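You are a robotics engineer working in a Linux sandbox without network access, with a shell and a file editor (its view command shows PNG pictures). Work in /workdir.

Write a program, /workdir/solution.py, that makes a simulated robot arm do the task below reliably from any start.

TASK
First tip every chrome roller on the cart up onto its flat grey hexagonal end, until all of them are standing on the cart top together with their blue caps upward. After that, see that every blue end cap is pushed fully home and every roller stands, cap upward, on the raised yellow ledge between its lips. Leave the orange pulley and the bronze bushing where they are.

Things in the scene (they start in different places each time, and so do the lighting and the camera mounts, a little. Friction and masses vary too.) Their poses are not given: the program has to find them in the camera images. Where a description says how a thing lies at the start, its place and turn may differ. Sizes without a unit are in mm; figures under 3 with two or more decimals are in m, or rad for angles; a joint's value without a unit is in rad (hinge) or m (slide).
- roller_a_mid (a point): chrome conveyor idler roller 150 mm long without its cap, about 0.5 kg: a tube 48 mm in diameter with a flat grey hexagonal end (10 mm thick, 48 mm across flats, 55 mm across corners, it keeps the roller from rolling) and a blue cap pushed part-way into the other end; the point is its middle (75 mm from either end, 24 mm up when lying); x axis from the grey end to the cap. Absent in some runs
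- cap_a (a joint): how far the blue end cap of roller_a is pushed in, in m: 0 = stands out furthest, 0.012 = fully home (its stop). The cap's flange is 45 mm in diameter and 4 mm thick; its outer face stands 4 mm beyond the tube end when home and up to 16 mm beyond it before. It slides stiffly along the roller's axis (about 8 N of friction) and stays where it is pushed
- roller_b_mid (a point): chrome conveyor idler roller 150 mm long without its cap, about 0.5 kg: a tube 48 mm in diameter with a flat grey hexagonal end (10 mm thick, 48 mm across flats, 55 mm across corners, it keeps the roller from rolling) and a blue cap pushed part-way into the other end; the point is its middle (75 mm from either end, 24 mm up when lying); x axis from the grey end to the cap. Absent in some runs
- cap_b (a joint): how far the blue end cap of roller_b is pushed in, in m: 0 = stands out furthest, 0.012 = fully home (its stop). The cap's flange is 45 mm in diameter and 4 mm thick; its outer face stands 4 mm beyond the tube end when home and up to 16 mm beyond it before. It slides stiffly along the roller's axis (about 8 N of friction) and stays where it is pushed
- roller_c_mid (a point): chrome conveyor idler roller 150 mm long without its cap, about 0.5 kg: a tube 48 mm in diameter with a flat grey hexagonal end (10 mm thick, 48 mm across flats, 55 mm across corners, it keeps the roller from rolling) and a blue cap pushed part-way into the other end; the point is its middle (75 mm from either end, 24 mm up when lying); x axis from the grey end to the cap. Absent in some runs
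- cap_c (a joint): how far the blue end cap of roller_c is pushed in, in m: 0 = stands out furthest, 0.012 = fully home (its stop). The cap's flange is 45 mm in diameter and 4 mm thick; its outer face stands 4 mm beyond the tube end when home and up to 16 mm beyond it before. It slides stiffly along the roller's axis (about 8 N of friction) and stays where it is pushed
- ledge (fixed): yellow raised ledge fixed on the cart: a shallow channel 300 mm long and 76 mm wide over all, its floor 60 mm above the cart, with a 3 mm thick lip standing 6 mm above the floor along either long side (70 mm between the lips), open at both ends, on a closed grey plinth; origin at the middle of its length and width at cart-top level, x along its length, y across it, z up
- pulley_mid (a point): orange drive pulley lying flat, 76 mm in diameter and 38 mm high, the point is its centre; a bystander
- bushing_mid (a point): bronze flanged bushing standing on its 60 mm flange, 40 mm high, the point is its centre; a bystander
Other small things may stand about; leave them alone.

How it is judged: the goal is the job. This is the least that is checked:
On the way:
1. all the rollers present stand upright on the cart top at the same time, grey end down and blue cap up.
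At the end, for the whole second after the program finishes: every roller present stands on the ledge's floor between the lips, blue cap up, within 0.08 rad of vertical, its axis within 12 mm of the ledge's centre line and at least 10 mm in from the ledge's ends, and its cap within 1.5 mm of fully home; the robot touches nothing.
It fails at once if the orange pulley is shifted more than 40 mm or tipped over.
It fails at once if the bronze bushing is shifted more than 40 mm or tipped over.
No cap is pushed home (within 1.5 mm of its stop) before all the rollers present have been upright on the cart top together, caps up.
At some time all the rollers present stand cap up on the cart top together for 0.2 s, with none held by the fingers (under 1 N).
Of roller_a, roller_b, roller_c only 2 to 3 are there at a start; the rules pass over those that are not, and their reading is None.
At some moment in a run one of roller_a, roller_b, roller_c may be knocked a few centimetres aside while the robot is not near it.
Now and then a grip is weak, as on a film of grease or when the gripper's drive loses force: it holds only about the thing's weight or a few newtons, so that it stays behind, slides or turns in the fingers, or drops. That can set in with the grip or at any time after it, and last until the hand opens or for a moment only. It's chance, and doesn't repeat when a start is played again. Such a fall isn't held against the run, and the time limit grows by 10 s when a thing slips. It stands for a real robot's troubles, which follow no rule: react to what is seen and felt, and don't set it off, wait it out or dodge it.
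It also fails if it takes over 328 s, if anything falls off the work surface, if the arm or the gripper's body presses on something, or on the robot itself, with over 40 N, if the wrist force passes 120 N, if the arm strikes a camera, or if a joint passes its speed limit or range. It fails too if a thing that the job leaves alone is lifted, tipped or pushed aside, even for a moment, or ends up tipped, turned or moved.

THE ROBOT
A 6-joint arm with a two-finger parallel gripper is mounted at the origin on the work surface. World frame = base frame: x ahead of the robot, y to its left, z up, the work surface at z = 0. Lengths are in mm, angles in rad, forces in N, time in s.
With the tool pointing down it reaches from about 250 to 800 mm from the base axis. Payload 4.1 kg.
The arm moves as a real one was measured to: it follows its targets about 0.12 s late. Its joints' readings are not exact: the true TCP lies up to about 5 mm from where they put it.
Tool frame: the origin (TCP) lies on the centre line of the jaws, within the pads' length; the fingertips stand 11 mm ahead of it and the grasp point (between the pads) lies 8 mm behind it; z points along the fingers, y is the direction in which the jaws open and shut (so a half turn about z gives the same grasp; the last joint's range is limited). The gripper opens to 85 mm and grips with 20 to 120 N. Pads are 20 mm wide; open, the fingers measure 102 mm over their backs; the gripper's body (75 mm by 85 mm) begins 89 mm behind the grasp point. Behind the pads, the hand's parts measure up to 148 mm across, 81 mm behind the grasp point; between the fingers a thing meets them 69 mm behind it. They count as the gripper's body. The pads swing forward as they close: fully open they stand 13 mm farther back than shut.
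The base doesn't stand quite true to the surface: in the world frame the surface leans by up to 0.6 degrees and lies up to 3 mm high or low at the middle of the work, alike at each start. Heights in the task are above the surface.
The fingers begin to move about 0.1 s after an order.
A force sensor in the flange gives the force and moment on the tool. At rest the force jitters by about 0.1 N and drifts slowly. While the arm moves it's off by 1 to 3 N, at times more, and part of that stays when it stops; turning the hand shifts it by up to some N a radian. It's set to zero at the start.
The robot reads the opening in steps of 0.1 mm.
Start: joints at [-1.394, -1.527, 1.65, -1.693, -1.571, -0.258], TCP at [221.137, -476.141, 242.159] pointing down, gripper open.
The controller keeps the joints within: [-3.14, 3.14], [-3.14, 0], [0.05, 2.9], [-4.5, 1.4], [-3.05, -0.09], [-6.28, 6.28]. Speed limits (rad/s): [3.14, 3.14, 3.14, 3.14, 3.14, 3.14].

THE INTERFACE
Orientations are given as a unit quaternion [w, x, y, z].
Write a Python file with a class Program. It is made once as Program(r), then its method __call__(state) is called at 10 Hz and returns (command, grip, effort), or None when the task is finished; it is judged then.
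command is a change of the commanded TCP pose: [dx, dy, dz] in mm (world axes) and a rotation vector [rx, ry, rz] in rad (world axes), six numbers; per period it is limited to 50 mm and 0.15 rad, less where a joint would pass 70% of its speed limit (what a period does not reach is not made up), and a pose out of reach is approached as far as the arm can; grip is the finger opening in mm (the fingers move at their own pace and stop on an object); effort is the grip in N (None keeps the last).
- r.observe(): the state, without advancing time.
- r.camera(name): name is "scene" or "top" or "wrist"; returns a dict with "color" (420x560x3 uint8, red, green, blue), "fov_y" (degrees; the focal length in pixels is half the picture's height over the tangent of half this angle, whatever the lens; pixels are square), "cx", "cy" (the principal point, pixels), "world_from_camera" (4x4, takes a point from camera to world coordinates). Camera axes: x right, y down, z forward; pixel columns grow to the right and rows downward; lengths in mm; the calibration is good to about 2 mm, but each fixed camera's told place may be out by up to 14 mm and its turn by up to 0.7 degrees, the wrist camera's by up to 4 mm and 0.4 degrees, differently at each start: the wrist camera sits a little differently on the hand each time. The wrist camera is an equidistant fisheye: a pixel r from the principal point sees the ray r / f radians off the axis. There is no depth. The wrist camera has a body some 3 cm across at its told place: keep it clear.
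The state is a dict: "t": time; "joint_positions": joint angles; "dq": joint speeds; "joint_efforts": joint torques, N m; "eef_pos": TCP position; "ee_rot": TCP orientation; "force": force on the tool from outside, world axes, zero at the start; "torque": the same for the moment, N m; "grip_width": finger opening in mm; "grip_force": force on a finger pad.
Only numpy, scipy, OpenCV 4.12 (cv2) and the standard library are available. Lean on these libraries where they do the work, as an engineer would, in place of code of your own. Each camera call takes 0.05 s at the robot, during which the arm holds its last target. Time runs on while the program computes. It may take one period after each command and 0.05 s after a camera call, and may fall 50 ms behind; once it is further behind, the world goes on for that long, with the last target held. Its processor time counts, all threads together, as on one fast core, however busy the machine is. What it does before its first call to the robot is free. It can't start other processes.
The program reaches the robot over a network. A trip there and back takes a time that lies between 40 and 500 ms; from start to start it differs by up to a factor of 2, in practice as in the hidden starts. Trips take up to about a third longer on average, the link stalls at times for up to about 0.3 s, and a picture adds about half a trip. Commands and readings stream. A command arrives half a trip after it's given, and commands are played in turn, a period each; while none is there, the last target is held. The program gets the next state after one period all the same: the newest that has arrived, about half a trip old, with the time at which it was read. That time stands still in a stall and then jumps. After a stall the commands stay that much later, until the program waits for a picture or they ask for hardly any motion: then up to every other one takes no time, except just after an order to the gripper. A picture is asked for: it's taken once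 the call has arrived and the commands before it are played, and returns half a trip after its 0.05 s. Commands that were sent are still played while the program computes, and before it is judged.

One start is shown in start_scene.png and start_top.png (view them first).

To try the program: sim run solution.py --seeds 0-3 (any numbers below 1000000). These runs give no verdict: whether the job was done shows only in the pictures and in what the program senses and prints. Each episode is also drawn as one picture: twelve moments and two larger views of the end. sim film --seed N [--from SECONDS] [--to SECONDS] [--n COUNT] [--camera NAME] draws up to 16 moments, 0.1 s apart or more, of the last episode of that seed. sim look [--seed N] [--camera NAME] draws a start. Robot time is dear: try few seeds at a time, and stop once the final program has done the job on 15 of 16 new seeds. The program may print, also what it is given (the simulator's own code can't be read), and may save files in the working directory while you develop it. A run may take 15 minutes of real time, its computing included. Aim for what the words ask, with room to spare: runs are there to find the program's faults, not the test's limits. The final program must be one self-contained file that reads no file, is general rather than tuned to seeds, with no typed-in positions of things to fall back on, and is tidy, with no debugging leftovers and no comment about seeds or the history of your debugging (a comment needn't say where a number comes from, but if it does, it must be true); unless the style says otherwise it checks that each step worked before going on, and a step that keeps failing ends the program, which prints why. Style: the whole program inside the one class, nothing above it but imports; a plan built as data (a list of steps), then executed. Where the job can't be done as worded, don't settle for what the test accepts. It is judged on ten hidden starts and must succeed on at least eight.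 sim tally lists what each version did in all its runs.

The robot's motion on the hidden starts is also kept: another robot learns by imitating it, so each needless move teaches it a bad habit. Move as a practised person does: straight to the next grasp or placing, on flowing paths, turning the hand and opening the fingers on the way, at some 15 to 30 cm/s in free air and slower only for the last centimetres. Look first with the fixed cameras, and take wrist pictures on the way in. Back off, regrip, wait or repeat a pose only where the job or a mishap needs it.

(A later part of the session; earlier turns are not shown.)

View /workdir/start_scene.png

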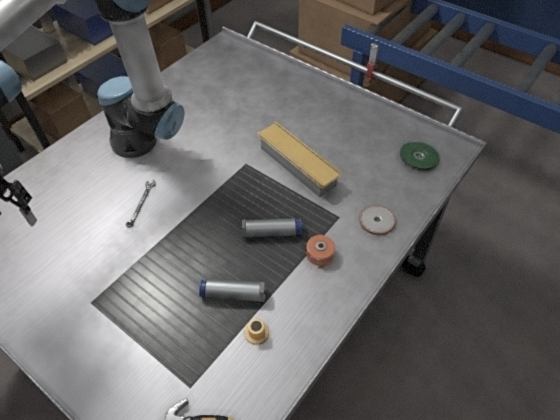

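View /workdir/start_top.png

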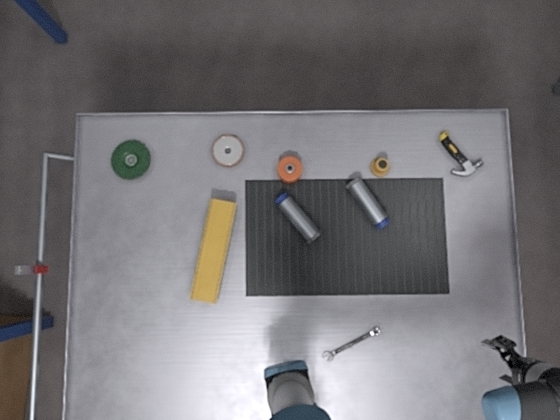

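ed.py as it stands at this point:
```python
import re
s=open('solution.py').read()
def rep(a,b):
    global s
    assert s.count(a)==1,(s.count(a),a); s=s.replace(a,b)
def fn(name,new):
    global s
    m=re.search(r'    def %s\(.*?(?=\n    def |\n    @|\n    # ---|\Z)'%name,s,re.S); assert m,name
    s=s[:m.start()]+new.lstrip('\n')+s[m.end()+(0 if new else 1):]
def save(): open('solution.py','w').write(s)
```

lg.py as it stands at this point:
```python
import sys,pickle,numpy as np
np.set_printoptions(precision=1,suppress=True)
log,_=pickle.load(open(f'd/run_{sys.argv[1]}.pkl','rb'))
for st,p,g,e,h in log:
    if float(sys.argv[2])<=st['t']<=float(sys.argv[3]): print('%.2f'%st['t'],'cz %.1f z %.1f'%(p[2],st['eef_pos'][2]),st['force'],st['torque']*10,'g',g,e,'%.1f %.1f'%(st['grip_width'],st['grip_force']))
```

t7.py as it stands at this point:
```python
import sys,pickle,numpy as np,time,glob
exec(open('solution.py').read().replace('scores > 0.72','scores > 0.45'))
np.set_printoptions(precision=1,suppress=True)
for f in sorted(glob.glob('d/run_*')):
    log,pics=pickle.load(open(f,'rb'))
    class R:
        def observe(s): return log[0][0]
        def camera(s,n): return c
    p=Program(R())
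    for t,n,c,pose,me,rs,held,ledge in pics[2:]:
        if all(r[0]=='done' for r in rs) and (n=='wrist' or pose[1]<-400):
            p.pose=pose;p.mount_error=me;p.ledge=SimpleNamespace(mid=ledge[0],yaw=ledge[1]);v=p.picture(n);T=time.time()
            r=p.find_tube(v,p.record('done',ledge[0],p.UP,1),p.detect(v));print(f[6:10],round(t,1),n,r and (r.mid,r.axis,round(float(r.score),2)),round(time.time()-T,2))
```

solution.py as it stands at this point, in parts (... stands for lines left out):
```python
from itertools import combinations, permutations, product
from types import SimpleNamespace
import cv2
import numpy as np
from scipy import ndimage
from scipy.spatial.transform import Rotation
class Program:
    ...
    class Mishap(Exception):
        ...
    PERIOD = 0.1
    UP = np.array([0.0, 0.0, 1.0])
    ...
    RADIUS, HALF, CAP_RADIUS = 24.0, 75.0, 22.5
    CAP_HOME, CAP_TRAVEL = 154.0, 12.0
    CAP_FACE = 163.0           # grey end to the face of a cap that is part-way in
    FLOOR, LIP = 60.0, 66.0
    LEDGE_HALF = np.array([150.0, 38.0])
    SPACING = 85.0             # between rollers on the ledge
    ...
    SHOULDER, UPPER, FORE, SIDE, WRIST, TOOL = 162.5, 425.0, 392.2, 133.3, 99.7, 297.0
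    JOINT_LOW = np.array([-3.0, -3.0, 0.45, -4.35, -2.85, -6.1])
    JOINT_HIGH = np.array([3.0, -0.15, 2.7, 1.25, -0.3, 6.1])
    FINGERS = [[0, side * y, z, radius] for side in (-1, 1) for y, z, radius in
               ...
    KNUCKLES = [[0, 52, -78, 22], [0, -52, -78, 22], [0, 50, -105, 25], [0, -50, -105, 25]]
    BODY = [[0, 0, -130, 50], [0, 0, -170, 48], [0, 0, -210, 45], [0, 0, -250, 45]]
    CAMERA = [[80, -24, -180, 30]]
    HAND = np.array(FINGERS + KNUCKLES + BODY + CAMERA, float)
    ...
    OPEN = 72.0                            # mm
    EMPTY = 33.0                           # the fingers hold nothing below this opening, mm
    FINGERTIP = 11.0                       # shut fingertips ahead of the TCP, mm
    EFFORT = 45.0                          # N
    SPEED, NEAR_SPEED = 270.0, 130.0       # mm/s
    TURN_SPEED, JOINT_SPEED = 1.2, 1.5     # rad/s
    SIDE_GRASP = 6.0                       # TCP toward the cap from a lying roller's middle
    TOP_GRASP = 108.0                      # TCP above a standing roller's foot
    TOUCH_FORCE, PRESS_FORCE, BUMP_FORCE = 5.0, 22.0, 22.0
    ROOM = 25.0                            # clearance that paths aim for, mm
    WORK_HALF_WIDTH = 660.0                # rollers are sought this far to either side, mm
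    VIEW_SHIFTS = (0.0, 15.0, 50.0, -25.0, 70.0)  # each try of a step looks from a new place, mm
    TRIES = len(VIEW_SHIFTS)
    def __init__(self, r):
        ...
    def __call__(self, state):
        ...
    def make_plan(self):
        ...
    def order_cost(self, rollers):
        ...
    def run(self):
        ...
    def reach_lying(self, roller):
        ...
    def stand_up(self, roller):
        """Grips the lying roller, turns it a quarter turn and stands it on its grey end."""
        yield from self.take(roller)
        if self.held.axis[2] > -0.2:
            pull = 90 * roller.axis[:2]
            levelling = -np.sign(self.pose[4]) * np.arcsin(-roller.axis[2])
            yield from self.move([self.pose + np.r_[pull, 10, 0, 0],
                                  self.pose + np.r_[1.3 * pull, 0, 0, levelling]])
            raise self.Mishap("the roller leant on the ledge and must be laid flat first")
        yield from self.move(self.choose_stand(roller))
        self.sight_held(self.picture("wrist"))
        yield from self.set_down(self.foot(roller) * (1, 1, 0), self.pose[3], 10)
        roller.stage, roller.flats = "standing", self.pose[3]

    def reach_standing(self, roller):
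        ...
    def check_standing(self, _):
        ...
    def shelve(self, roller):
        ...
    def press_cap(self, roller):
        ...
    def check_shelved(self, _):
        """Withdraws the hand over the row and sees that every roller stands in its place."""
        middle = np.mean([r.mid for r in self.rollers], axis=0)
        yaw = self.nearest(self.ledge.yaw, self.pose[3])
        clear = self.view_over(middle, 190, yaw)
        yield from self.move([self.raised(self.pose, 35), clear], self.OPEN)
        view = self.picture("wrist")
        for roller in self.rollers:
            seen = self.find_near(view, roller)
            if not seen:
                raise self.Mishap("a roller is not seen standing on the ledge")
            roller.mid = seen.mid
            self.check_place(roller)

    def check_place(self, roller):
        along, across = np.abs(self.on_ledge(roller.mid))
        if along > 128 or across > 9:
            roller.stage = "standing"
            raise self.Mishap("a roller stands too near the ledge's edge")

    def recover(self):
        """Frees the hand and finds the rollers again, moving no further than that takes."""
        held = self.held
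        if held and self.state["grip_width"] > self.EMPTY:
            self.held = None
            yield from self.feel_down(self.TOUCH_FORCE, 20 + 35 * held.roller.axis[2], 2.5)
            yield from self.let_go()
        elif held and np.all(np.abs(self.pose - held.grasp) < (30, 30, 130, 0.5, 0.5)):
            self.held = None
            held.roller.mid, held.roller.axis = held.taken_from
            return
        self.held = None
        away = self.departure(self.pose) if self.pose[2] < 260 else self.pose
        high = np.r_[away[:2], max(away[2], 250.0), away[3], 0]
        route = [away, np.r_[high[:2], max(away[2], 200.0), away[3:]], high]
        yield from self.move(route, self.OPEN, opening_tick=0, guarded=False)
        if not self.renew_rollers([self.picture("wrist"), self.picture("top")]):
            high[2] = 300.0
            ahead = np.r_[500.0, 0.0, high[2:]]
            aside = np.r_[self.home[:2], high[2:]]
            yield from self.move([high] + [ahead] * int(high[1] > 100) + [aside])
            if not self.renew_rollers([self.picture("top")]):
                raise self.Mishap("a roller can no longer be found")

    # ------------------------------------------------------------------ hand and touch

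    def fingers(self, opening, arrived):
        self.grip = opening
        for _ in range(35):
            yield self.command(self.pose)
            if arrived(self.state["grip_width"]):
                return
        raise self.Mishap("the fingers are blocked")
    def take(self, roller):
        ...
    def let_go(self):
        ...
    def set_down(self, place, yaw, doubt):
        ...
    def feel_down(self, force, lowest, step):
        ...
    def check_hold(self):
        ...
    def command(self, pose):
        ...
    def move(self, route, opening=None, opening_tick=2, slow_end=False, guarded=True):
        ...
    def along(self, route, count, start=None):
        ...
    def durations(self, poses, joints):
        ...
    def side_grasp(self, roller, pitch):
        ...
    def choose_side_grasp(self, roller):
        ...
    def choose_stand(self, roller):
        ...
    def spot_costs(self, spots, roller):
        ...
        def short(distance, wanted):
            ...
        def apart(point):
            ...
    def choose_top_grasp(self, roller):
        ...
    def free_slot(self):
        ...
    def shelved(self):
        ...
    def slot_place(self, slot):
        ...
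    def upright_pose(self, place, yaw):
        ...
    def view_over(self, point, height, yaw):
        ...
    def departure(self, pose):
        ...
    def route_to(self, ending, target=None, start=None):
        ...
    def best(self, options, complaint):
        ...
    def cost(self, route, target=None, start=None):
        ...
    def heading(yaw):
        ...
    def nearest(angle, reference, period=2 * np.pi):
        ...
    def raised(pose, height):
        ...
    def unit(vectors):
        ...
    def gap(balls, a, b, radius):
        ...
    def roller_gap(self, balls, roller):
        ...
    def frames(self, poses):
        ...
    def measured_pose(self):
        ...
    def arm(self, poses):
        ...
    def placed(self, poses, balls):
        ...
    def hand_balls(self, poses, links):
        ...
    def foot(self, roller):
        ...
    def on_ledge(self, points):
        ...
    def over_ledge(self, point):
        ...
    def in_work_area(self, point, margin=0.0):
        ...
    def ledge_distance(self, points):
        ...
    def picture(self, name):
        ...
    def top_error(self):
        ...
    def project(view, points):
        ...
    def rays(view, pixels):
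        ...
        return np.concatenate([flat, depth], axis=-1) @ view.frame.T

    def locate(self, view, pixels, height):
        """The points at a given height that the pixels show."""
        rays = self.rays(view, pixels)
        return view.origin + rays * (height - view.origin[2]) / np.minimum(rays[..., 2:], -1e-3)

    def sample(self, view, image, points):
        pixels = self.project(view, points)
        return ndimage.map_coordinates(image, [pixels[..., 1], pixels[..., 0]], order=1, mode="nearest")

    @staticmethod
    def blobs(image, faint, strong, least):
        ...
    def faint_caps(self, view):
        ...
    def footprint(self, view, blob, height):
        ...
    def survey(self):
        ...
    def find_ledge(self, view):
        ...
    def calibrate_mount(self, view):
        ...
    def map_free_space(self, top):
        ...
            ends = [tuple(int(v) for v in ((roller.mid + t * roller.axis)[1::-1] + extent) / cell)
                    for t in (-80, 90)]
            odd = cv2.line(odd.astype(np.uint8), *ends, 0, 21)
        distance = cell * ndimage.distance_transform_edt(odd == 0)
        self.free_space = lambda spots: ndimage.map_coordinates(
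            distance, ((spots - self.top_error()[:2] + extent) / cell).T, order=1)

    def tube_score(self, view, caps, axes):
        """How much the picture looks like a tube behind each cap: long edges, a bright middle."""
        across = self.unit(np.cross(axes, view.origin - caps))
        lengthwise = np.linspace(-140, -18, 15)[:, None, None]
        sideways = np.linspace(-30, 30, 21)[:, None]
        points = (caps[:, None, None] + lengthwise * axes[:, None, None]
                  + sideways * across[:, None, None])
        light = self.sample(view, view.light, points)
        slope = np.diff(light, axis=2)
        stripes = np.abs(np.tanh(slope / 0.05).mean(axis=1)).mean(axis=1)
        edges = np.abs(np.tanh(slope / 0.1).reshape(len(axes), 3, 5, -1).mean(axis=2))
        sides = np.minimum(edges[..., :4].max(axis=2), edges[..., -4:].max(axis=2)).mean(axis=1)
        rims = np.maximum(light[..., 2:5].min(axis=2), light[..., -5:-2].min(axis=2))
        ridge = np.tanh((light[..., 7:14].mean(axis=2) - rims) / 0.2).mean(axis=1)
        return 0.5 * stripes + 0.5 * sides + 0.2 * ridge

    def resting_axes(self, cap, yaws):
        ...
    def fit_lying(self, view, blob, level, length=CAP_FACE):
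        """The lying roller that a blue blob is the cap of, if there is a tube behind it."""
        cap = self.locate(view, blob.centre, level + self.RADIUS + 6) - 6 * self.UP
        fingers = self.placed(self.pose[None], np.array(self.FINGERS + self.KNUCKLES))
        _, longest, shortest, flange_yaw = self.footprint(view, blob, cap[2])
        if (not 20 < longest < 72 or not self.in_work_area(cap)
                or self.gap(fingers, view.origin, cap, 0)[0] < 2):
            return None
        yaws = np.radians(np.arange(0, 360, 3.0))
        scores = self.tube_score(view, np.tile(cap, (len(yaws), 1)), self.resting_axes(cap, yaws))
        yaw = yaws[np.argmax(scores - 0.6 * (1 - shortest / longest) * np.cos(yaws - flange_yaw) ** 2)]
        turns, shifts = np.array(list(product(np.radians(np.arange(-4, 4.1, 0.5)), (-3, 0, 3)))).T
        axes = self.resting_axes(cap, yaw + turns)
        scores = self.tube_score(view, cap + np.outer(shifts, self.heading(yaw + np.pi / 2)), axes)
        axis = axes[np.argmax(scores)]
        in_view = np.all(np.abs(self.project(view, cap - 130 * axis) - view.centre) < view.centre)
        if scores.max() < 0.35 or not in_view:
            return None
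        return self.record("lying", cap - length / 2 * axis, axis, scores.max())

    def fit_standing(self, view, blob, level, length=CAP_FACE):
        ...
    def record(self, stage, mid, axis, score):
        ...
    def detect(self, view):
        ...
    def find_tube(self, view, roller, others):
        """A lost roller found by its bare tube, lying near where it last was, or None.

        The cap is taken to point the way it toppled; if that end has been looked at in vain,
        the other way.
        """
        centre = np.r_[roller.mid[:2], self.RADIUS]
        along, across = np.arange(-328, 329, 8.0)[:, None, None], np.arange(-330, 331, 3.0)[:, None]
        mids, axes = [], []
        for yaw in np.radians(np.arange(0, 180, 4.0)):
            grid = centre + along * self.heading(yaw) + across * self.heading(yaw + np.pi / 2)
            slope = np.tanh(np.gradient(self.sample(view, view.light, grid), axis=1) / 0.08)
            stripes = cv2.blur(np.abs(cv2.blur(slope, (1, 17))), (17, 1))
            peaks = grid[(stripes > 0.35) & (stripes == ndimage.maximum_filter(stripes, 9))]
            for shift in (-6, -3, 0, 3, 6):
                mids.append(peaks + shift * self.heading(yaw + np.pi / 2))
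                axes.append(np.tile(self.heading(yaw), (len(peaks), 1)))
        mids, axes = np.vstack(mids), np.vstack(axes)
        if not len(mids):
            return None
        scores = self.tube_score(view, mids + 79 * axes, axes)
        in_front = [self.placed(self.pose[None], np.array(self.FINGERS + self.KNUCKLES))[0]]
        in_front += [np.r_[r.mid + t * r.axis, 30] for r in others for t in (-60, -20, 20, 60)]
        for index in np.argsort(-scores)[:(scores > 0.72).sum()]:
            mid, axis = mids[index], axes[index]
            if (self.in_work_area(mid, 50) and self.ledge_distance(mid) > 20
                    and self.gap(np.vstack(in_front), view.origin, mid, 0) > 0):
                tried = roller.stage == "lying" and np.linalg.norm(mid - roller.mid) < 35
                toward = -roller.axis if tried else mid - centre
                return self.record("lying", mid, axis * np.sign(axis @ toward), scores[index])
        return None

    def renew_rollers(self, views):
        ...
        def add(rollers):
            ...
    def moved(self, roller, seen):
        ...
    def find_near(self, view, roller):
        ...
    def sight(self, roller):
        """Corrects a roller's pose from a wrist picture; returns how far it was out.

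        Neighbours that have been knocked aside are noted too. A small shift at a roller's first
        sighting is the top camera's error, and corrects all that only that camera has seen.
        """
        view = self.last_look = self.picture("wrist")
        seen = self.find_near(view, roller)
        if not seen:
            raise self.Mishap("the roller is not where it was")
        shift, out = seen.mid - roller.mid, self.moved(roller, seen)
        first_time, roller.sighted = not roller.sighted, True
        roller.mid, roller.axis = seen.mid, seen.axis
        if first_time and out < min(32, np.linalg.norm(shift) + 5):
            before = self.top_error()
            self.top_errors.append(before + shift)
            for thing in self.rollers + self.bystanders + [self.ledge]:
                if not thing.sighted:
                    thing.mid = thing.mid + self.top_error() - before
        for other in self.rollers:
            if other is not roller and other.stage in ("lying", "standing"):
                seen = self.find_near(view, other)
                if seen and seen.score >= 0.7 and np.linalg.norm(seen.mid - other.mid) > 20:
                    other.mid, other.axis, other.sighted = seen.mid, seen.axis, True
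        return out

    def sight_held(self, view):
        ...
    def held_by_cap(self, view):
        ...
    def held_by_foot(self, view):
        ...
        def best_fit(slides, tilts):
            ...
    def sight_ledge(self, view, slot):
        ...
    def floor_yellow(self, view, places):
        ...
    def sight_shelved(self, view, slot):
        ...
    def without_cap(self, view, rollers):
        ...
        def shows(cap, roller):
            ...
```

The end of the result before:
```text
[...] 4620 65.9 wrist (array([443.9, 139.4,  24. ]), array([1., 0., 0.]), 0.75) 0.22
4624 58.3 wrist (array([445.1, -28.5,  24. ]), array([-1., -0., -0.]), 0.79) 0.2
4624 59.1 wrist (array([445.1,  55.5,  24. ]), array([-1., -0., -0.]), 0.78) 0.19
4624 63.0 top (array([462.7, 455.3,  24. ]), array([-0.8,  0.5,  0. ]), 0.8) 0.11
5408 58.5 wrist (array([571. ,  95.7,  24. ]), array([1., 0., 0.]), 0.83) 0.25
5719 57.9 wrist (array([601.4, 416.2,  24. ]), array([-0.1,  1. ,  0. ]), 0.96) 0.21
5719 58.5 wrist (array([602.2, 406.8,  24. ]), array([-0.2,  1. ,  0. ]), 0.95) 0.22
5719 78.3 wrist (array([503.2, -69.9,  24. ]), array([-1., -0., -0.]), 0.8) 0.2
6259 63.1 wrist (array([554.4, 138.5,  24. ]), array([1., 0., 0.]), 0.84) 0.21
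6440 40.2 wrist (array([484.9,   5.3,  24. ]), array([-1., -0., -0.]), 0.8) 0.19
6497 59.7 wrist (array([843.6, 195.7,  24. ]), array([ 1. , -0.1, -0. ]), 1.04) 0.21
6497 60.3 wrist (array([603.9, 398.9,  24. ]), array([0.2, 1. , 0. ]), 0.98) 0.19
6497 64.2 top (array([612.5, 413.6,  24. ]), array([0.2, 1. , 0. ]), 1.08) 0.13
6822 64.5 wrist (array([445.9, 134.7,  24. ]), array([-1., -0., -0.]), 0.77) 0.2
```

```bash
cd /workdir; cat > e6.py <<'E'
from ed import *
rep("""        if not len(mids):
            return None
        scores = self.tube_score(view, mids + 79 * axes, axes)
""","""        whole = self.in_view(view, mids + 90 * axes) & self.in_view(view, mids - 90 * axes)
        if not whole.any():
            return None
        mids, axes = mids[whole], axes[whole]
        # Unlike ribs and edges on the cart, a tube's stripes stop at both its ends.
        light = self.strip(view, mids, axes, np.array([-98, -40, 0, 40, 98]))
        change = light[:, ::4] - light[:, 1:4].mean(axis=1, keepdims=True)
        ends = np.tanh(change.std(axis=2).min(axis=1) / 0.15)
        scores = ends * self.tube_score(view, mids + 79 * axes, axes)
""")
rep("""        across = self.unit(np.cross(axes, view.origin - caps))
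        lengthwise = np.linspace(-140, -18, 15)[:, None, None]
        sideways = np.linspace(-30, 30, 21)[:, None]
        points = (caps[:, None, None] + lengthwise * axes[:, None, None]
                  + sideways * across[:, None, None])
        light = self.sample(view, view.light, points)
""","""        light = self.strip(view, caps, axes, np.linspace(-140, -18, 15))
""")
rep("    def tube_score(",'''    def strip(self, view, origins, axes, stations):
        """Brightness profiles across supposed tubes, at stations along each axis."""
        across = self.unit(np.cross(axes, view.origin - origins))
        points = (origins[:, None, None] + stations[:, None, None] * axes[:, None, None]
                  + np.linspace(-30, 30, 21)[:, None] * across[:, None, None])
        return self.sample(view, view.light, points)

    def tube_score(''')
rep("""        in_view = np.all(np.abs(self.project(view, cap - 130 * axis) - view.centre) < view.centre)
        if scores.max() < 0.35 or not in_view:""","""        if scores.max() < 0.35 or not self.in_view(view, cap - 130 * axis):""")
rep("    def sample(","""    def in_view(self, view, points):
        return np.all(np.abs(self.project(view, points) - view.centre) < view.centre, axis=-1)

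    def sample(""")
rep("axis * np.sign(axis @ toward)","axis if axis @ toward > 0 else -axis")
save()
E
python3 e6.py; sed -i 's/scores > 0.45/scores > 0.2/' t7.py; python3 t7.py
```

```text
2147 62.8 wrist (array([473.6,  64.3,  24. ]), array([-1., -0., -0.]), 0.23) 0.18
2666 47.2 wrist (array([445. , -58.2,  24. ]), array([-1., -0., -0.]), 0.29) 0.2
2936 64.8 wrist None 0.17
3340 63.1 wrist (array([188. , 325.9,  24. ]), array([-0.9, -0.3, -0. ]), 0.47) 0.19
4078 40.7 wrist (array([583.7,  -7. ,  24. ]), array([ 1. , -0.1, -0. ]), 0.54) 0.19
4509 64.7 wrist (array([522.9, 129.5,  24. ]), array([ 1. , -0.1, -0. ]), 0.66) 0.16
4620 65.9 wrist (array([443.9, 139.4,  24. ]), array([1., 0., 0.]), 0.42) 0.19
4624 58.3 wrist (array([449.6, 449.3,  24. ]), array([-0.8,  0.5,  0. ]), 0.58) 0.18
4624 59.1 wrist (array([448. , 446.8,  24. ]), array([-0.8,  0.5,  0. ]), 0.61) 0.19
4624 63.0 top (array([462.7, 455.3,  24. ]), array([-0.8,  0.5,  0. ]), 0.77) 0.13
5408 58.5 wrist (array([208.7, 253.7,  24. ]), array([-1. ,  0.1,  0. ]), 0.5) 0.23
5719 57.9 wrist (array([601.4, 416.2,  24. ]), array([-0.1,  1. ,  0. ]), 0.92) 0.18
5719 58.5 wrist (array([602.2, 406.8,  24. ]), array([-0.2,  1. ,  0. ]), 0.9) 0.18
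5719 78.3 wrist (array([503.2, 125.1,  24. ]), array([-1., -0., -0.]), 0.38) 0.17
6259 63.1 wrist (array([579.7, 139.2,  24. ]), array([ 1. , -0.1, -0. ]), 0.51) 0.18
6440 40.2 wrist (array([179.7, 282.4,  24. ]), array([-0.6,  0.8,  0. ]), 0.57) 0.18
6497 59.7 wrist (array([600.9, 399.4,  24. ]), array([0.2, 1. , 0. ]), 0.89) 0.18
6497 60.3 wrist (array([603.9, 398.9,  24. ]), array([0.2, 1. , 0. ]), 0.89) 0.17
6497 64.2 top (array([612.5, 413.6,  24. ]), array([0.2, 1. , 0. ]), 0.98) 0.12
6822 64.5 wrist (array([645.9, 134.7,  24. ]), array([1., 0., 0.]), 0.3) 0.16
```

```bash
cd /workdir; cat > e7.py <<'E'
from ed import *
rep("[:(scores > 0.72).sum()]","[:(scores > (0.7 if view.fisheye else 0.45)).sum()]")
rep("self.pose[3], 10)","self.pose[3], 12)")
fn("find_near",'''
    def find_near(self, view, roller, caps=None):
        """A roller as a picture shows it, lying or standing as before and near there, or None."""
        fit = self.fit_lying if roller.stage == "lying" else self.fit_standing
        cap_end = roller.mid + self.HALF * roller.axis
        level = self.FLOOR * (min(cap_end[2], self.foot(roller)[2]) > 45)
        fits = [fit(view, cap, level, roller.length) for cap in caps or view.caps
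                if np.linalg.norm(self.locate(view, cap.centre, cap_end[2]) - cap_end) < 190]
        fits = [f for f in fits if f and np.linalg.norm(f.mid - roller.mid) < 110
                and min(self.rollers, key=lambda r: self.moved(r, f)) is roller]
        return min(fits, key=lambda f: self.moved(roller, f) - 200 * f.score, default=None)
''')
rep("""        seen = self.find_near(view, roller)
        if not seen:
            raise self.Mishap("the roller is not where""","""        seen = self.find_near(view, roller)
        if not seen:
            seen = self.find_near(view, roller, self.faint_caps(view))
            if not seen or seen.score < 0.6:
                raise self.Mishap("the roller is not where""")
save()
E
python3 e7.py; python3 - <<'E'
import pickle,glob,numpy as np
for f in sorted(glob.glob('/workdir/d/run_*')):
    log,_=pickle.load(open(f,'rb'))
    print(f[-8:],[(round(l[0]['t'],1),round(l[0]['grip_force'])) for i,l in enumerate(log) if l[4] and log[i-1][4] and l[0]['grip_force']<40])
E
cat solution.py tail.py > dev.py; (sim run dev.py --seeds 9; sim run dev.py --seeds 13-16) > o1.txt; cat > f.sh <<'E'
awk '/sight/{n=split($0,a,"]");split(a[3],b," ");if(b[1]>22)print;next} /slide/{if($4<-9||$4>8||$6>.09||$6<-.09)print;next} /mount|drawn|feel|cpu|printed| ledge \[/{next} {print}' $1 | cut -c1-190
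E
sh f.sh o1.txt; sim tally
```

```text
2147.pkl []
2666.pkl [(11.7, 17), (11.8, 15), (11.9, 18)]
2936.pkl []
3340.pkl []
4078.pkl []
4509.pkl []
4620.pkl []
4624.pkl []
5408.pkl [(38.7, 13)]
5719.pkl []
6259.pkl []
6440.pkl []
6497.pkl []
6822.pkl []
seed 9: ran (89.83 s, 0.3 s of it while the program computed)
  peaks (forces smoothed over 0.04 s; joint_speed as a share of its limit): {'wrist_N': 39.65, 'joint_speed': 0.48}
    58.9 s, check_shelved: a roller is not seen standing on the ledge
    59.6 renew False [('done', array([546.6, 297.9, 135. ])), ('done', array([467.2, 284.9, 135. ])), ('done', array([387.7, 275.6, 135. ]))]
    63.6 renew True [('lying', array([465.1, 449.2,  24. ])), ('done', array([467.2, 284.9, 135. ])), ('done', array([387.7, 275.6, 135. ]))]
    70.6 s, stand_up: the roller slipped out of the fingers
    88.3 place [88.3 -0.5]
    88.3 place [ 3.2 -1.3]
    88.3 place [-76.6  -0.7]
    Done: 3 rollers stand on the ledge with their caps home.
    log 4624
1 run
seed 13: ran (82.82 s, 0.17 s of it while the program computed)
  peaks (forces smoothed over 0.04 s; joint_speed as a share of its limit): {'wrist_N': 40.4, 'joint_speed': 0.48}
    60.6 place [ 3.5 -2.1]
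    60.6 s, check_shelved: a roller is not seen standing on the ledge
    61.2 renew True [('done', array([524. , 256.7, 135. ])), ('lying', array([601.2, 380.2,  24. ])), ('done', array([445.2, 267.9, 135. ]))]
    67.6 bycap slide 2.6 tilt -0.13
    81.3 place [ 3.7 -2. ]
    81.3 place [87.  -0.7]
    81.3 place [-76.2  -1.9]
    Done: 3 rollers stand on the ledge with their caps home.
    log 6497
seed 14: ran (66.41 s, 0.1 s of it while the program computed)
  peaks (forces smoothed over 0.04 s; joint_speed as a share of its limit): {'wrist_N': 44.36, 'joint_speed': 0.46}
    20.9 s, stand_up: the roller slipped out of the fingers
    21.8 renew True [('standing', array([ 480.9, -114.5,   75. ])), ('lying', array([604.5, -26.4,  24. ])), ('standing', array([ 549.4, -256.1,   75. ]))]
    53.4 sight standing [ 515.4 -233.9   75. ] [-34.   22.1   0. ] 40.5 [37.7  0. ]
    64.8 place [ 2.3 -0.6]
    64.8 place [85.   0.4]
    64.8 place [-78.4  -0.8]
    Done: 3 rollers stand on the ledge with their caps home.
    log 6080
seed 15: ran (41.89 s)
  peaks (forces smoothed over 0.04 s; joint_speed as a share of its limit): {'wrist_N': 40.66, 'joint_speed': 0.42}
    40.4 place [86.1 -0.1]
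    40.4 place [ 3.9 -1.1]
    Done: 2 rollers stand on the ledge with their caps home.
    log 4261
seed 16: ran (65.63 s, 0.12 s of it while the program computed)
  peaks (forces smoothed over 0.04 s; joint_speed as a share of its limit): {'wrist_N': 33.22, 'joint_speed': 0.47}
    4.8 s, stand_up: the roller slipped out of the fingers
    64.2 place [-77.6  -2.3]
    64.2 place [ 4.2 -1.5]
    64.2 place [86.2 -0.5]
    Done: 3 rollers stand on the ledge with their caps home.
    log 3585
4 run
version 1, probe0.py: 2 runs, on seeds 0-1; peak wrist force 0 N, highest fall 0 mm, largest shift of a thing to be left alone 0 mm
version 2, dev.py: 2 runs, on seeds 0-1; peak wrist force 34 N, highest fall 0 mm, largest shift of a thing to be left alone 0 mm
version 3, dev.py: 3 runs, on seeds 2-4; peak wrist force 0 N, highest fall 0 mm, largest shift of a thing to be left alone 0 mm
version 4, dev.py: 3 runs, on seeds 2-4; peak wrist force 44 N, highest fall 40 mm, largest shift of a thing to be left alone 0 mm
version 5, dev.py: 6 runs, on seeds 2-3,5-8; peak wrist force 67 N, highest fall 42 mm, largest shift of a thing to be left alone 0 mm
version 6, dev.py: 6 runs, on seeds 8-13; peak wrist force 45 N, highest fall 31 mm, largest shift of a thing to be left alone 0 mm
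version 7, dev.py: 5 runs, on seeds 9,13-16; peak wrist force 44 N, highest fall 32 mm, largest shift of a thing to be left alone 0 mm
The program as it stands hasn't run.
```

```bash
cd /workdir; cat > fa.py <<'E'
B2=Program
class Program(B2):
    n=0; dropped=0
    def take(s,r):
        lying=r.stage=='lying'
        if lying and s.n<3:
            d,sl=[(-.35,0),(0,32),(-.3,20)][s.n]; s.n+=1; p0=s.pose.copy()
            yield from s.move([p0+np.r_[sl*r.axis,0,d*np.sign(p0[4])]])
            yield from B2.take(s,r); F=s.frames(p0); s.held.mid=(r.mid-p0[:3])@F; s.held.axis=r.axis@F; s.P('INJECT',d*np.sign(p0[4]),sl)
        else: yield from B2.take(s,r)
    k=0
    def command(s,p):
        o=B2.command(s,p)
        if s.held and s.all_stood and s.dropped<2 and not s.k and abs(s.on_ledge(p[:3])[1])<(150,100)[s.dropped] and p[2]>220 and s.held is not getattr(s,'lh',None):
            s.k=3; s.dropped+=1; s.lh=s.held; s.P('DROP')
        if s.k: s.k-=1; return o[0],54.,o[2]
        return o
E
cat > fb.py <<'E'
B2=Program
class Program(B2):
    n=0
    def press_cap(s,r):
        yield from B2.press_cap(s,r); s.n+=1
        if s.n==1:
            d=np.r_[s.heading(s.ledge.yaw+np.pi/2),0,0]; d*=-np.sign(d[1]); p=s.pose.copy(); s.P('PUSH')
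            yield from s.move([s.raised(p,25),s.raised(p-55*d,25),s.raised(p-55*d,-30)])
            yield from s.move([s.raised(p+35*d,-30)],slow_end=True)
            yield from s.move([s.raised(p,40)])
E
cat solution.py tail.py fa.py > deva.py; cat solution.py tail.py fb.py > devb.py; (sim run deva.py --seeds 17-18; sim run devb.py --seeds 19) > o1.txt; sh f.sh o1.txt
```

```text
seed 17: stopped at 62.13 s: the program stopped with an error, or used up its computing time (62.13 s)
  peaks (forces smoothed over 0.04 s; joint_speed as a share of its limit): {'wrist_N': 26.02, 'joint_speed': 0.47}
    Traceback (most recent call last):
      File "/workdir/deva.py", line 116, in run
        yield from getattr(self, name)(roller)
      File "/workdir/deva.py", line 188, in shelve
        mid, axis = self.held_by_cap(view)
                    ~~~~~~~~~~~~~~~~^^^^^^
      File "/workdir/deva.py", line 1089, in held_by_cap
        def held_by_cap(s,v): return s._h(Base.held_by_cap(s,v),'bycap')
                                          ~~~~~~~~~~~~~~~~^^^^^
      File "/workdir/deva.py", line 978, in held_by_cap
        raise self.Mishap("the roller's cap is not seen between the fingers")
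    program.Program.Mishap: the roller's cap is not seen between the fingers
    
    During handling of the above exception, another exception occurred:
    
    Traceback (most recent call last):
      File "/workdir/deva.py", line 1071, in __call__
        o=Base.__call__(s, st)
      File "/workdir/deva.py", line 76, in __call__
        return next(self.job, None)
      File "/workdir/deva.py", line 122, in run
        yield from self.recover()
      File "/workdir/deva.py", line 239, in recover
    TypeError: must be real number, not NoneType
    2.1 sight lying [ 554.  -308.7   24. ] [ 15.8 -17.2   0. ] 24.7 [24.  40.1]
    4.6 INJECT -0.35 0
    6.3 byfoot slide -3.3 tilt -0.39
    13.9 INJECT 0.0 32
    15.0 s, stand_up: the roller slipped out of the fingers
    16.0 renew True [('standing', array([ 566.7, -308.4,   75. ])), ('lying', array([ 445.6, -225.6,   24. ])), ('lying', array([467.6,  64.3,  24. ]))]
    19.9 INJECT -0.3 20
    20.5 s, stand_up: the roller slipped out of the fingers
    39.2 DROP
    40.0 s, shelve: the roller slipped out of the fingers
    40.6 renew True [('standing', array([ 564.9, -307.5,   75. ])), ('standing', array([ 432.7, -229.9,   75. ])), ('lying', array([574.3,  71.2,  24. ]))]
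    53.6 DROP
    54.0 s, shelve: the roller's cap is not seen between the fingers
    log 6424
seed 18: stopped at 62.59 s: the program stopped with an error, or used up its computing time (62.59 s)
  peaks (forces smoothed over 0.04 s; joint_speed as a share of its limit): {'wrist_N': 71.2, 'joint_speed': 0.46}
    Traceback (most recent call last):
      File "/workdir/deva.py", line 116, in run
        yield from getattr(self, name)(roller)
      File "/workdir/deva.py", line 188, in shelve
        mid, axis = self.held_by_cap(view)
                    ~~~~~~~~~~~~~~~~^^^^^^
      File "/workdir/deva.py", line 1089, in held_by_cap
        def held_by_cap(s,v): return s._h(Base.held_by_cap(s,v),'bycap')
                                          ~~~~~~~~~~~~~~~~^^^^^
      File "/workdir/deva.py", line 978, in held_by_cap
        raise self.Mishap("the roller's cap is not seen between the fingers")
    program.Program.Mishap: the roller's cap is not seen between the fingers
    
    During handling of the above exception, another exception occurred:
    
    Traceback (most recent call last):
      File "/workdir/deva.py", line 1071, in __call__
        o=Base.__call__(s, st)
      File "/workdir/deva.py", line 76, in __call__
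        return next(self.job, None)
      File "/workdir/deva.py", line 122, in run
        yield from self.recover()
      File "/workdir/deva.py", line 239, in recover
    TypeError: must be real number, not NoneType
    4.4 INJECT -0.35 0
    6.1 byfoot slide -2.3 tilt -0.31
    12.8 INJECT -0.0 32
    15.0 bycap slide -33.0 tilt -0.04
    21.7 INJECT -0.3 20
    23.5 byfoot slide -18.5 tilt -0.35
    30.7 DROP
    31.3 s, shelve: the roller's cap is not seen between the fingers
    42.8 renew True [('lying', array([395.5, 250. ,  24. ])), ('standing', array([ 560.2, -323. ,   75. ])), ('standing', array([ 474.5, -411.4,   75. ]))]
    54.8 DROP
    55.1 s, shelve: the roller's cap is not seen between the fingers
    log 5369
2 run
seed 19: ran (68.5 s, 0.09 s of it while the program computed)
  peaks (forces smoothed over 0.04 s; joint_speed as a share of its limit): {'wrist_N': 36.51, 'joint_speed': 0.48}
    1.9 sight lying [ 439.5 -450.9   24. ] [-14.5 -18.9   0. ] 24.5 [-71.   40.1]
    29.1 PUSH
    35.5 sight standing [ 414.9 -463.3   75. ] [-24.6 -12.4   0. ] 27.5 [9.7 0. ]
    47.0 place [ 3.6 -2.9]
    47.0 s, check_shelved: a roller is not seen standing on the ledge
    47.6 renew True [('done', array([416.9, 406.8, 135. ])), ('lying', array([461.6, 246.4,  24. ]))]
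    63.3 WEAK ticks 1
    67.1 place [ 3.8 -2.4]
    67.1 place [86.3 -2.1]
    Done: 2 rollers stand on the ledge with their caps home.
    log 6837
1 run
```

```bash
cd /workdir; for a in "6424 13.8 15.1" "6424 19.8 20.6" "6080 19.6 21" "3585 3.9 4.9" "4624 69.7 70.7"; do python3 lg.py $a; echo; done; a=$(sim film --seed 17 --from 13.9 --to 15 --n 8 --camera wrist | awk '{print $NF}'); cp $a a.png
```

View /workdir/a.png

```text
13.82 cz 24.0 z 24.0 [-0.5 -2.5 -2. ] [-5.4  8.4 -0.2] g 20.0 45.0 51.1 0.0
13.92 cz 26.9 z 24.5 [-1.3 -2.7  7. ] [ 5.9 -3.4  0.8] g 20.0 45.0 44.6 46.6
14.03 cz 34.2 z 24.6 [ 1.4 -3.1  2.8] [-0.6 -2.3 -2.8] g 20.0 45.0 44.6 46.3
14.12 cz 46.7 z 25.4 [-0.4 -3.1 -6. ] [-10.5  13.9  -0.6] g 20.0 45.0 44.6 46.0
14.22 cz 59.4 z 30.4 [-1.6 -2.8 -6.5] [-13.2  17.4  -0.4] g 20.0 45.0 44.6 46.2
14.32 cz 70.2 z 38.9 [-1.4 -3.4 -7.3] [-12.4  16.9  -0.2] g 20.0 45.0 44.6 46.2
14.43 cz 78.1 z 51.6 [-2.6 -3.3 -5.9] [-11.9  15.1  -0.6] g 20.0 45.0 44.6 46.2
14.52 cz 85.4 z 61.9 [-0.4 -4.2 -6. ] [-10.6  13.7  -0.6] g 20.0 45.0 44.6 46.2
14.62 cz 92.6 z 71.9 [-0.2 -3.  -5.7] [-8.3 11.3 -0.5] g 20.0 45.0 44.6 46.2
14.72 cz 99.8 z 79.0 [-2.8 -2.3 -4.4] [-7.1  9.  -0.7] g 20.0 45.0 44.6 46.2
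14.79 cz 106.7 z 84.5 [-2.4 -3.7 -6.3] [-4.6  6.9 -0.8] g 20.0 45.0 44.6 46.3
14.79 cz 112.6 z 84.5 [-2.4 -3.7 -6.3] [-4.6  6.9 -0.8] g 20.0 45.0 44.6 46.3
15.03 cz 115.1 z 98.8 [-2.4 -5.4 -0.3] [-0.8  0.7 -1. ] g 72.0 45.0 21.4 0.0

19.86 cz 27.0 z 24.6 [-2.5 -3.1  8.2] [ 5.2 -2.6  0.2] g 20.0 45.0 44.6 45.6
19.96 cz 34.5 z 24.6 [-1.6 -3.   6.4] [ 3.5 -3.9 -0.4] g 20.0 45.0 44.6 45.6
20.07 cz 47.7 z 25.4 [-2.3 -3.2 -5.4] [-5.1  8.6 -0.4] g 20.0 45.0 44.5 46.3
20.16 cz 61.6 z 29.5 [-0.8 -3.8 -5.6] [-6.   8.3 -0.7] g 20.0 45.0 44.4 46.3
20.27 cz 74.0 z 39.6 [-0.9 -3.  -4. ] [-5.8  7.9 -0.7] g 20.0 45.0 44.2 46.3
20.37 cz 83.8 z 52.2 [-1.1 -3.5 -3.8] [-4.4  6.  -0.8] g 20.0 45.0 43.8 46.2
20.46 cz 86.7 z 64.1 [-1.3 -3.2  0.4] [-1.9  3.4 -0.6] g 20.0 45.0 28.7 0.0
20.57 cz 95.4 z 76.1 [-0.4 -2.8  0.6] [ 0.8 -0.3 -1. ] g 20.0 45.0 20.0 0.0

19.65 cz 24.0 z 28.9 [-0.1 -1.   0.3] [9.7 5.  0. ] g 20.0 45.0 72.0 0.0
19.75 cz 24.0 z 25.5 [ 0.6 -0.7  0. ] [ 9.8  4.9 -0.1] g 20.0 45.0 72.0 0.0
19.85 cz 24.0 z 24.3 [ 0.3 -0.8 -0.1] [9.7 5.1 0.1] g 20.0 45.0 69.6 0.0
19.95 cz 24.0 z 24.0 [ 0.1 -0.4 -0. ] [9.7 5.1 0.2] g 20.0 45.0 54.9 0.0
20.05 cz 26.9 z 24.4 [-0.5  0.4  3.2] [ 5.3  4.  -0.6] g 20.0 45.0 44.9 47.8
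20.15 cz 34.2 z 24.4 [-0.3  0.2  3.4] [ 5.   3.3 -0.5] g 20.0 45.0 44.9 47.8
20.25 cz 46.6 z 24.7 [ 0.1 -0.  -4. ] [16.4  8.6  0.1] g 20.0 45.0 44.9 47.3
20.31 cz 59.3 z 26.0 [-0.1 -0.2 -5.2] [17.4  9.3 -0.1] g 20.0 45.0 44.9 47.3
20.31 cz 70.1 z 26.0 [-0.1 -0.2 -5.2] [17.4  9.3 -0.1] g 20.0 45.0 44.9 47.3
20.55 cz 78.0 z 44.1 [ 1.3 -0.2 -3. ] [14.4  7.4  0.1] g 20.0 45.0 44.9 47.3
20.65 cz 85.3 z 46.6 [ 1.  -0.1 -5.9] [16.2  8.8 -0.3] g 20.0 45.0 44.8 46.3
20.74 cz 92.5 z 53.9 [-0.3 -1.8  7.4] [-13.4  -4.2  -1.5] g 20.0 45.0 41.9 35.8
20.85 cz 95.4 z 65.6 [ 0.7  0.2 -0.4] [8.2 4.1 0. ] g 72.0 45.0 20.4 0.0
20.95 cz 104.1 z 74.1 [ 0.9  0.4 -1.6] [ 6.3  3.3 -0.1] g 72.0 45.0 20.0 0.0

3.92 cz 24.0 z 27.3 [4.  5.6 3.3] [-4.9  5.3  1.7] g 20.0 45.0 72.0 0.0
4.03 cz 24.0 z 24.9 [4.  6.2 3.2] [-4.7  5.4  1.7] g 20.0 45.0 72.0 0.0
4.12 cz 24.0 z 24.2 [4.  6.1 2.8] [-4.8  5.5  1.8] g 20.0 45.0 66.1 0.0
4.22 cz 24.0 z 24.1 [4.4 4.4 4.6] [-5.6  3.5  0.4] g 20.0 45.0 49.9 0.2
4.33 cz 26.9 z 24.6 [3.  6.  9.8] [ 3.6 -0.8  2.8] g 20.0 45.0 44.5 48.0
4.42 cz 34.2 z 24.6 [3.4 5.4 8.3] [ 1.1 -0.4  1.7] g 20.0 45.0 44.5 47.9
4.52 cz 46.7 z 25.4 [4.9 5.6 1.6] [-6.7  6.1  0.7] g 20.0 45.0 46.9 15.0
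4.62 cz 59.4 z 30.0 [3.4 4.4 1.7] [-6.9  5.7  0.5] g 20.0 45.0 47.2 6.9
4.72 cz 70.2 z 40.3 [3.  6.8 8.6] [ 4.7 -0.7  4. ] g 20.0 45.0 43.3 11.4
4.83 cz 72.4 z 53.0 [ 5.6  7.7 12.9] [ 7.9 -5.5  2.6] g 20.0 45.0 26.4 4.9

69.75 cz 24.0 z 24.1 [-1.8  3.9  0.8] [ 4.7 10.1 -0. ] g 20.0 45.0 64.8 0.0
69.85 cz 24.0 z 24.0 [-1.8  3.6  0.6] [4.6 9.9 0.2] g 20.0 45.0 49.9 0.0
69.95 cz 26.9 z 24.5 [-2.4  3.3  4.7] [ 2.5  4.6 -0.2] g 20.0 45.0 45.3 48.2
70.04 cz 34.2 z 24.6 [-1.4  3.5  3.3] [4.4 4.3 1. ] g 20.0 45.0 45.3 48.1
70.04 cz 46.7 z 24.6 [-1.4  3.5  3.3] [4.4 4.3 1. ] g 20.0 45.0 45.3 48.1
70.25 cz 59.4 z 26.5 [-1.5  2.3 -1.1] [ 4.8 11.3 -0. ] g 20.0 45.0 47.1 12.5
70.35 cz 70.2 z 30.1 [-0.6  3.5 -1.9] [ 6.6 10.9  1.2] g 20.0 45.0 47.1 11.3
70.45 cz 78.1 z 38.9 [-2.3  1.  -1.7] [ 2.3 11.1 -1.6] g 20.0 45.0 46.5 13.7
70.55 cz 85.4 z 51.2 [-3.2  0.5  9.2] [-10.7  -3.4  -5.7] g 20.0 45.0 41.3 14.0
70.64 cz 87.9 z 62.9 [-1.5  0.3  9. ] [-7.8 -0.2 -4. ] g 20.0 45.0 22.9 4.7
```

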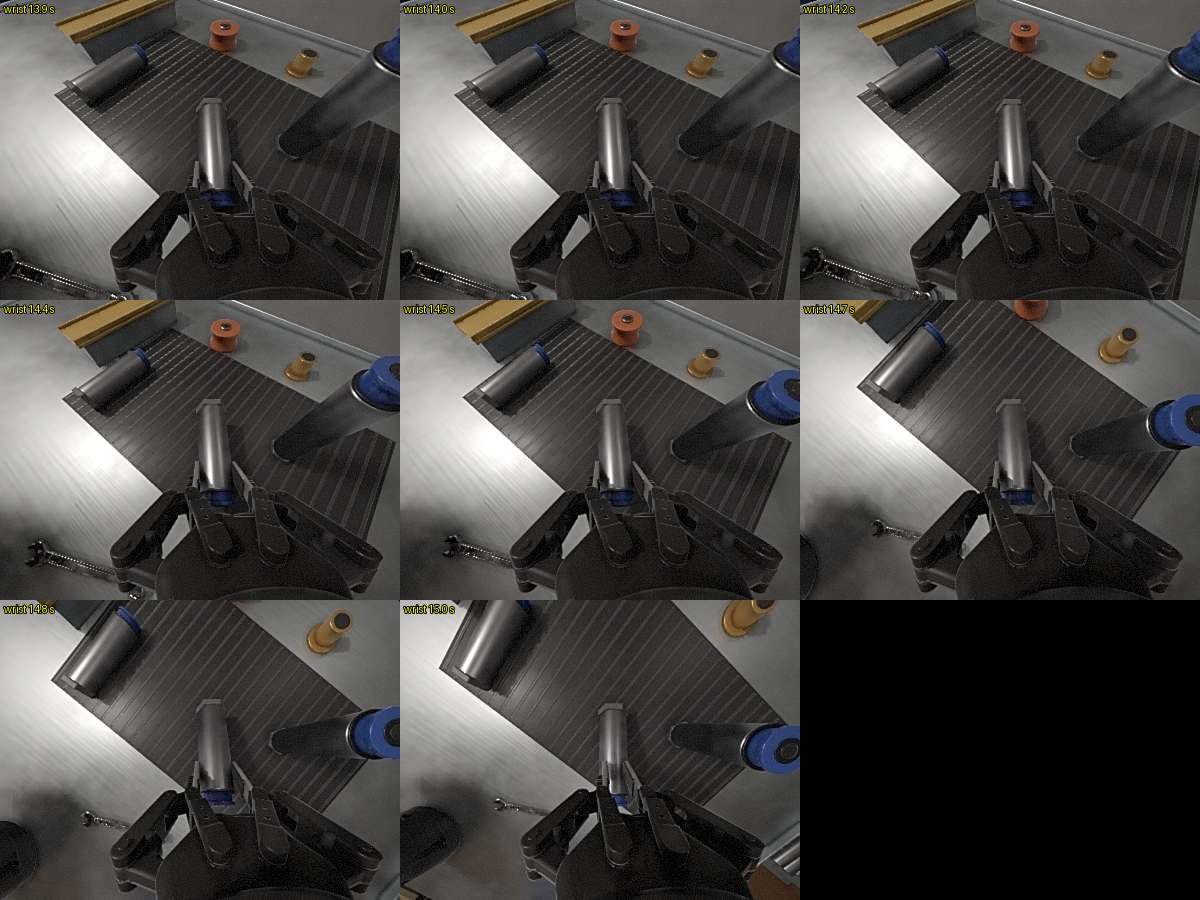

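```bash
cd /workdir; cat > e8.py <<'E'
from ed import *
fn("recover",'''
    def recover(self):
        """Frees the hand and finds the rollers again, moving no further than that takes."""
        held = self.held
        if held:
            try:
                self.check_hold()
                yield from self.feel_down(self.TOUCH_FORCE, 20 + 35 * held.roller.axis[2], 2.0)
                yield from self.let_go()
            except self.Mishap:
                self.held = None
                stayed_behind = np.all(np.abs(self.pose - held.grasp) < (30, 30, 130, 0.5, 0.5))
                if stayed_behind:
                    held.roller.mid, held.roller.axis = held.taken_from
                    return
        away = self.departure(self.pose) if self.pose[2] < 260 else self.pose
        high = np.r_[away[:2], max(away[2], 250.0), away[3], 0]
        route = [away, np.r_[high[:2], max(away[2], 200.0), away[3:]], high]
        yield from self.move(route, self.OPEN, opening_tick=0, guarded=False)
        if self.renew_rollers([self.picture("wrist"), self.picture("top")]):
            return
        # Swing out of the top camera's view, keeping clear of the base on the way.
        high[2] = max(high[2], 300.0)
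        ahead = [np.r_[np.linalg.norm(self.home[:2]), 0.0, high[2:]]] if high[1] > 100 else []
        yield from self.move([high, *ahead, np.r_[self.home[:2], high[2:]]])
        if not self.renew_rollers([self.picture("top")]):
            raise self.Mishap("a roller can no longer be found")
''')
save()
E
python3 e8.py; sed -i "s/%(z,h,/%(z,h or -1,/" tail.py; cat > fc.py <<'E'
B2=Program
class Program(B2):
    n=0
    def stand_up(s,r):
        s.n+=1
        if s.n!=2: yield from B2.stand_up(s,r); return
        yield from s.take(r)
        d=s.heading(s.ledge.yaw+np.pi/2); d*=-np.sign(d[1]); e=.56; sg=np.sign(s.pose[4])
        yaw=s.nearest(np.arctan2(d[1],d[0])+np.pi*(sg>0),s.pose[3]); c=s.ledge.mid+d*(38+50)
        end=np.r_[c[:2],80,yaw,s.pose[4]+sg*e]
        yield from s.move([s.raised(s.pose,130),s.raised(end,80),end],slow_end=True)
        yield from s.feel_down(5,50,1.5); yield from s.let_go(); raise s.Mishap('INJECT lean')
E
sed -i 's/n=0; dropped=0/n=3; dropped=1/' fa.py; cat solution.py tail.py fa.py > deva.py; cat solution.py tail.py fc.py > devc.py; (sim run deva.py --seeds 20; sim run devc.py --seeds 21) > o1.txt; sh f.sh o1.txt; grep drawn o1.txt; cp $(grep drawn o1.txt | tail -1 | awk '{print $NF}') a.png
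```

View /workdir/a.png

```text
seed 20: ran (57.02 s)
  peaks (forces smoothed over 0.04 s; joint_speed as a share of its limit): {'wrist_N': 45.74, 'joint_speed': 0.47}
    4.5 s, stand_up: the roller slipped out of the fingers
    23.6 DROP
    24.0 s, shelve: the roller's cap is not seen between the fingers
    25.3 renew True [('standing', array([ 544.5, -312.7,   75. ])), ('lying', array([396.4, 115.8,  24. ]))]
    55.6 place [6.7 0.6]
    55.6 place [85.3  1.6]
    Done: 2 rollers stand on the ledge with their caps home.
    log 6338
1 run
seed 21: ran (54.45 s, 0.06 s of it while the program computed)
  peaks (forces smoothed over 0.04 s; joint_speed as a share of its limit): {'wrist_N': 32.6, 'joint_speed': 0.47}
    16.9 s, stand_up: INJECT lean
    19.1 renew True [('standing', array([ 516. , -395.7,   75. ])), ('lying', array([425.5, 333.3,  24. ]))]
    24.2 byfoot slide -22.6 tilt -0.51
    53.0 place [7.5 0.7]
    53.0 place [87.7 -1.5]
    Done: 2 rollers stand on the ledge with their caps home.
    log 6241
1 run
seed 20 drawn, picture: /workdir/pics/film_31_20.png
seed 21 drawn, picture: /workdir/pics/film_32_21.png
```

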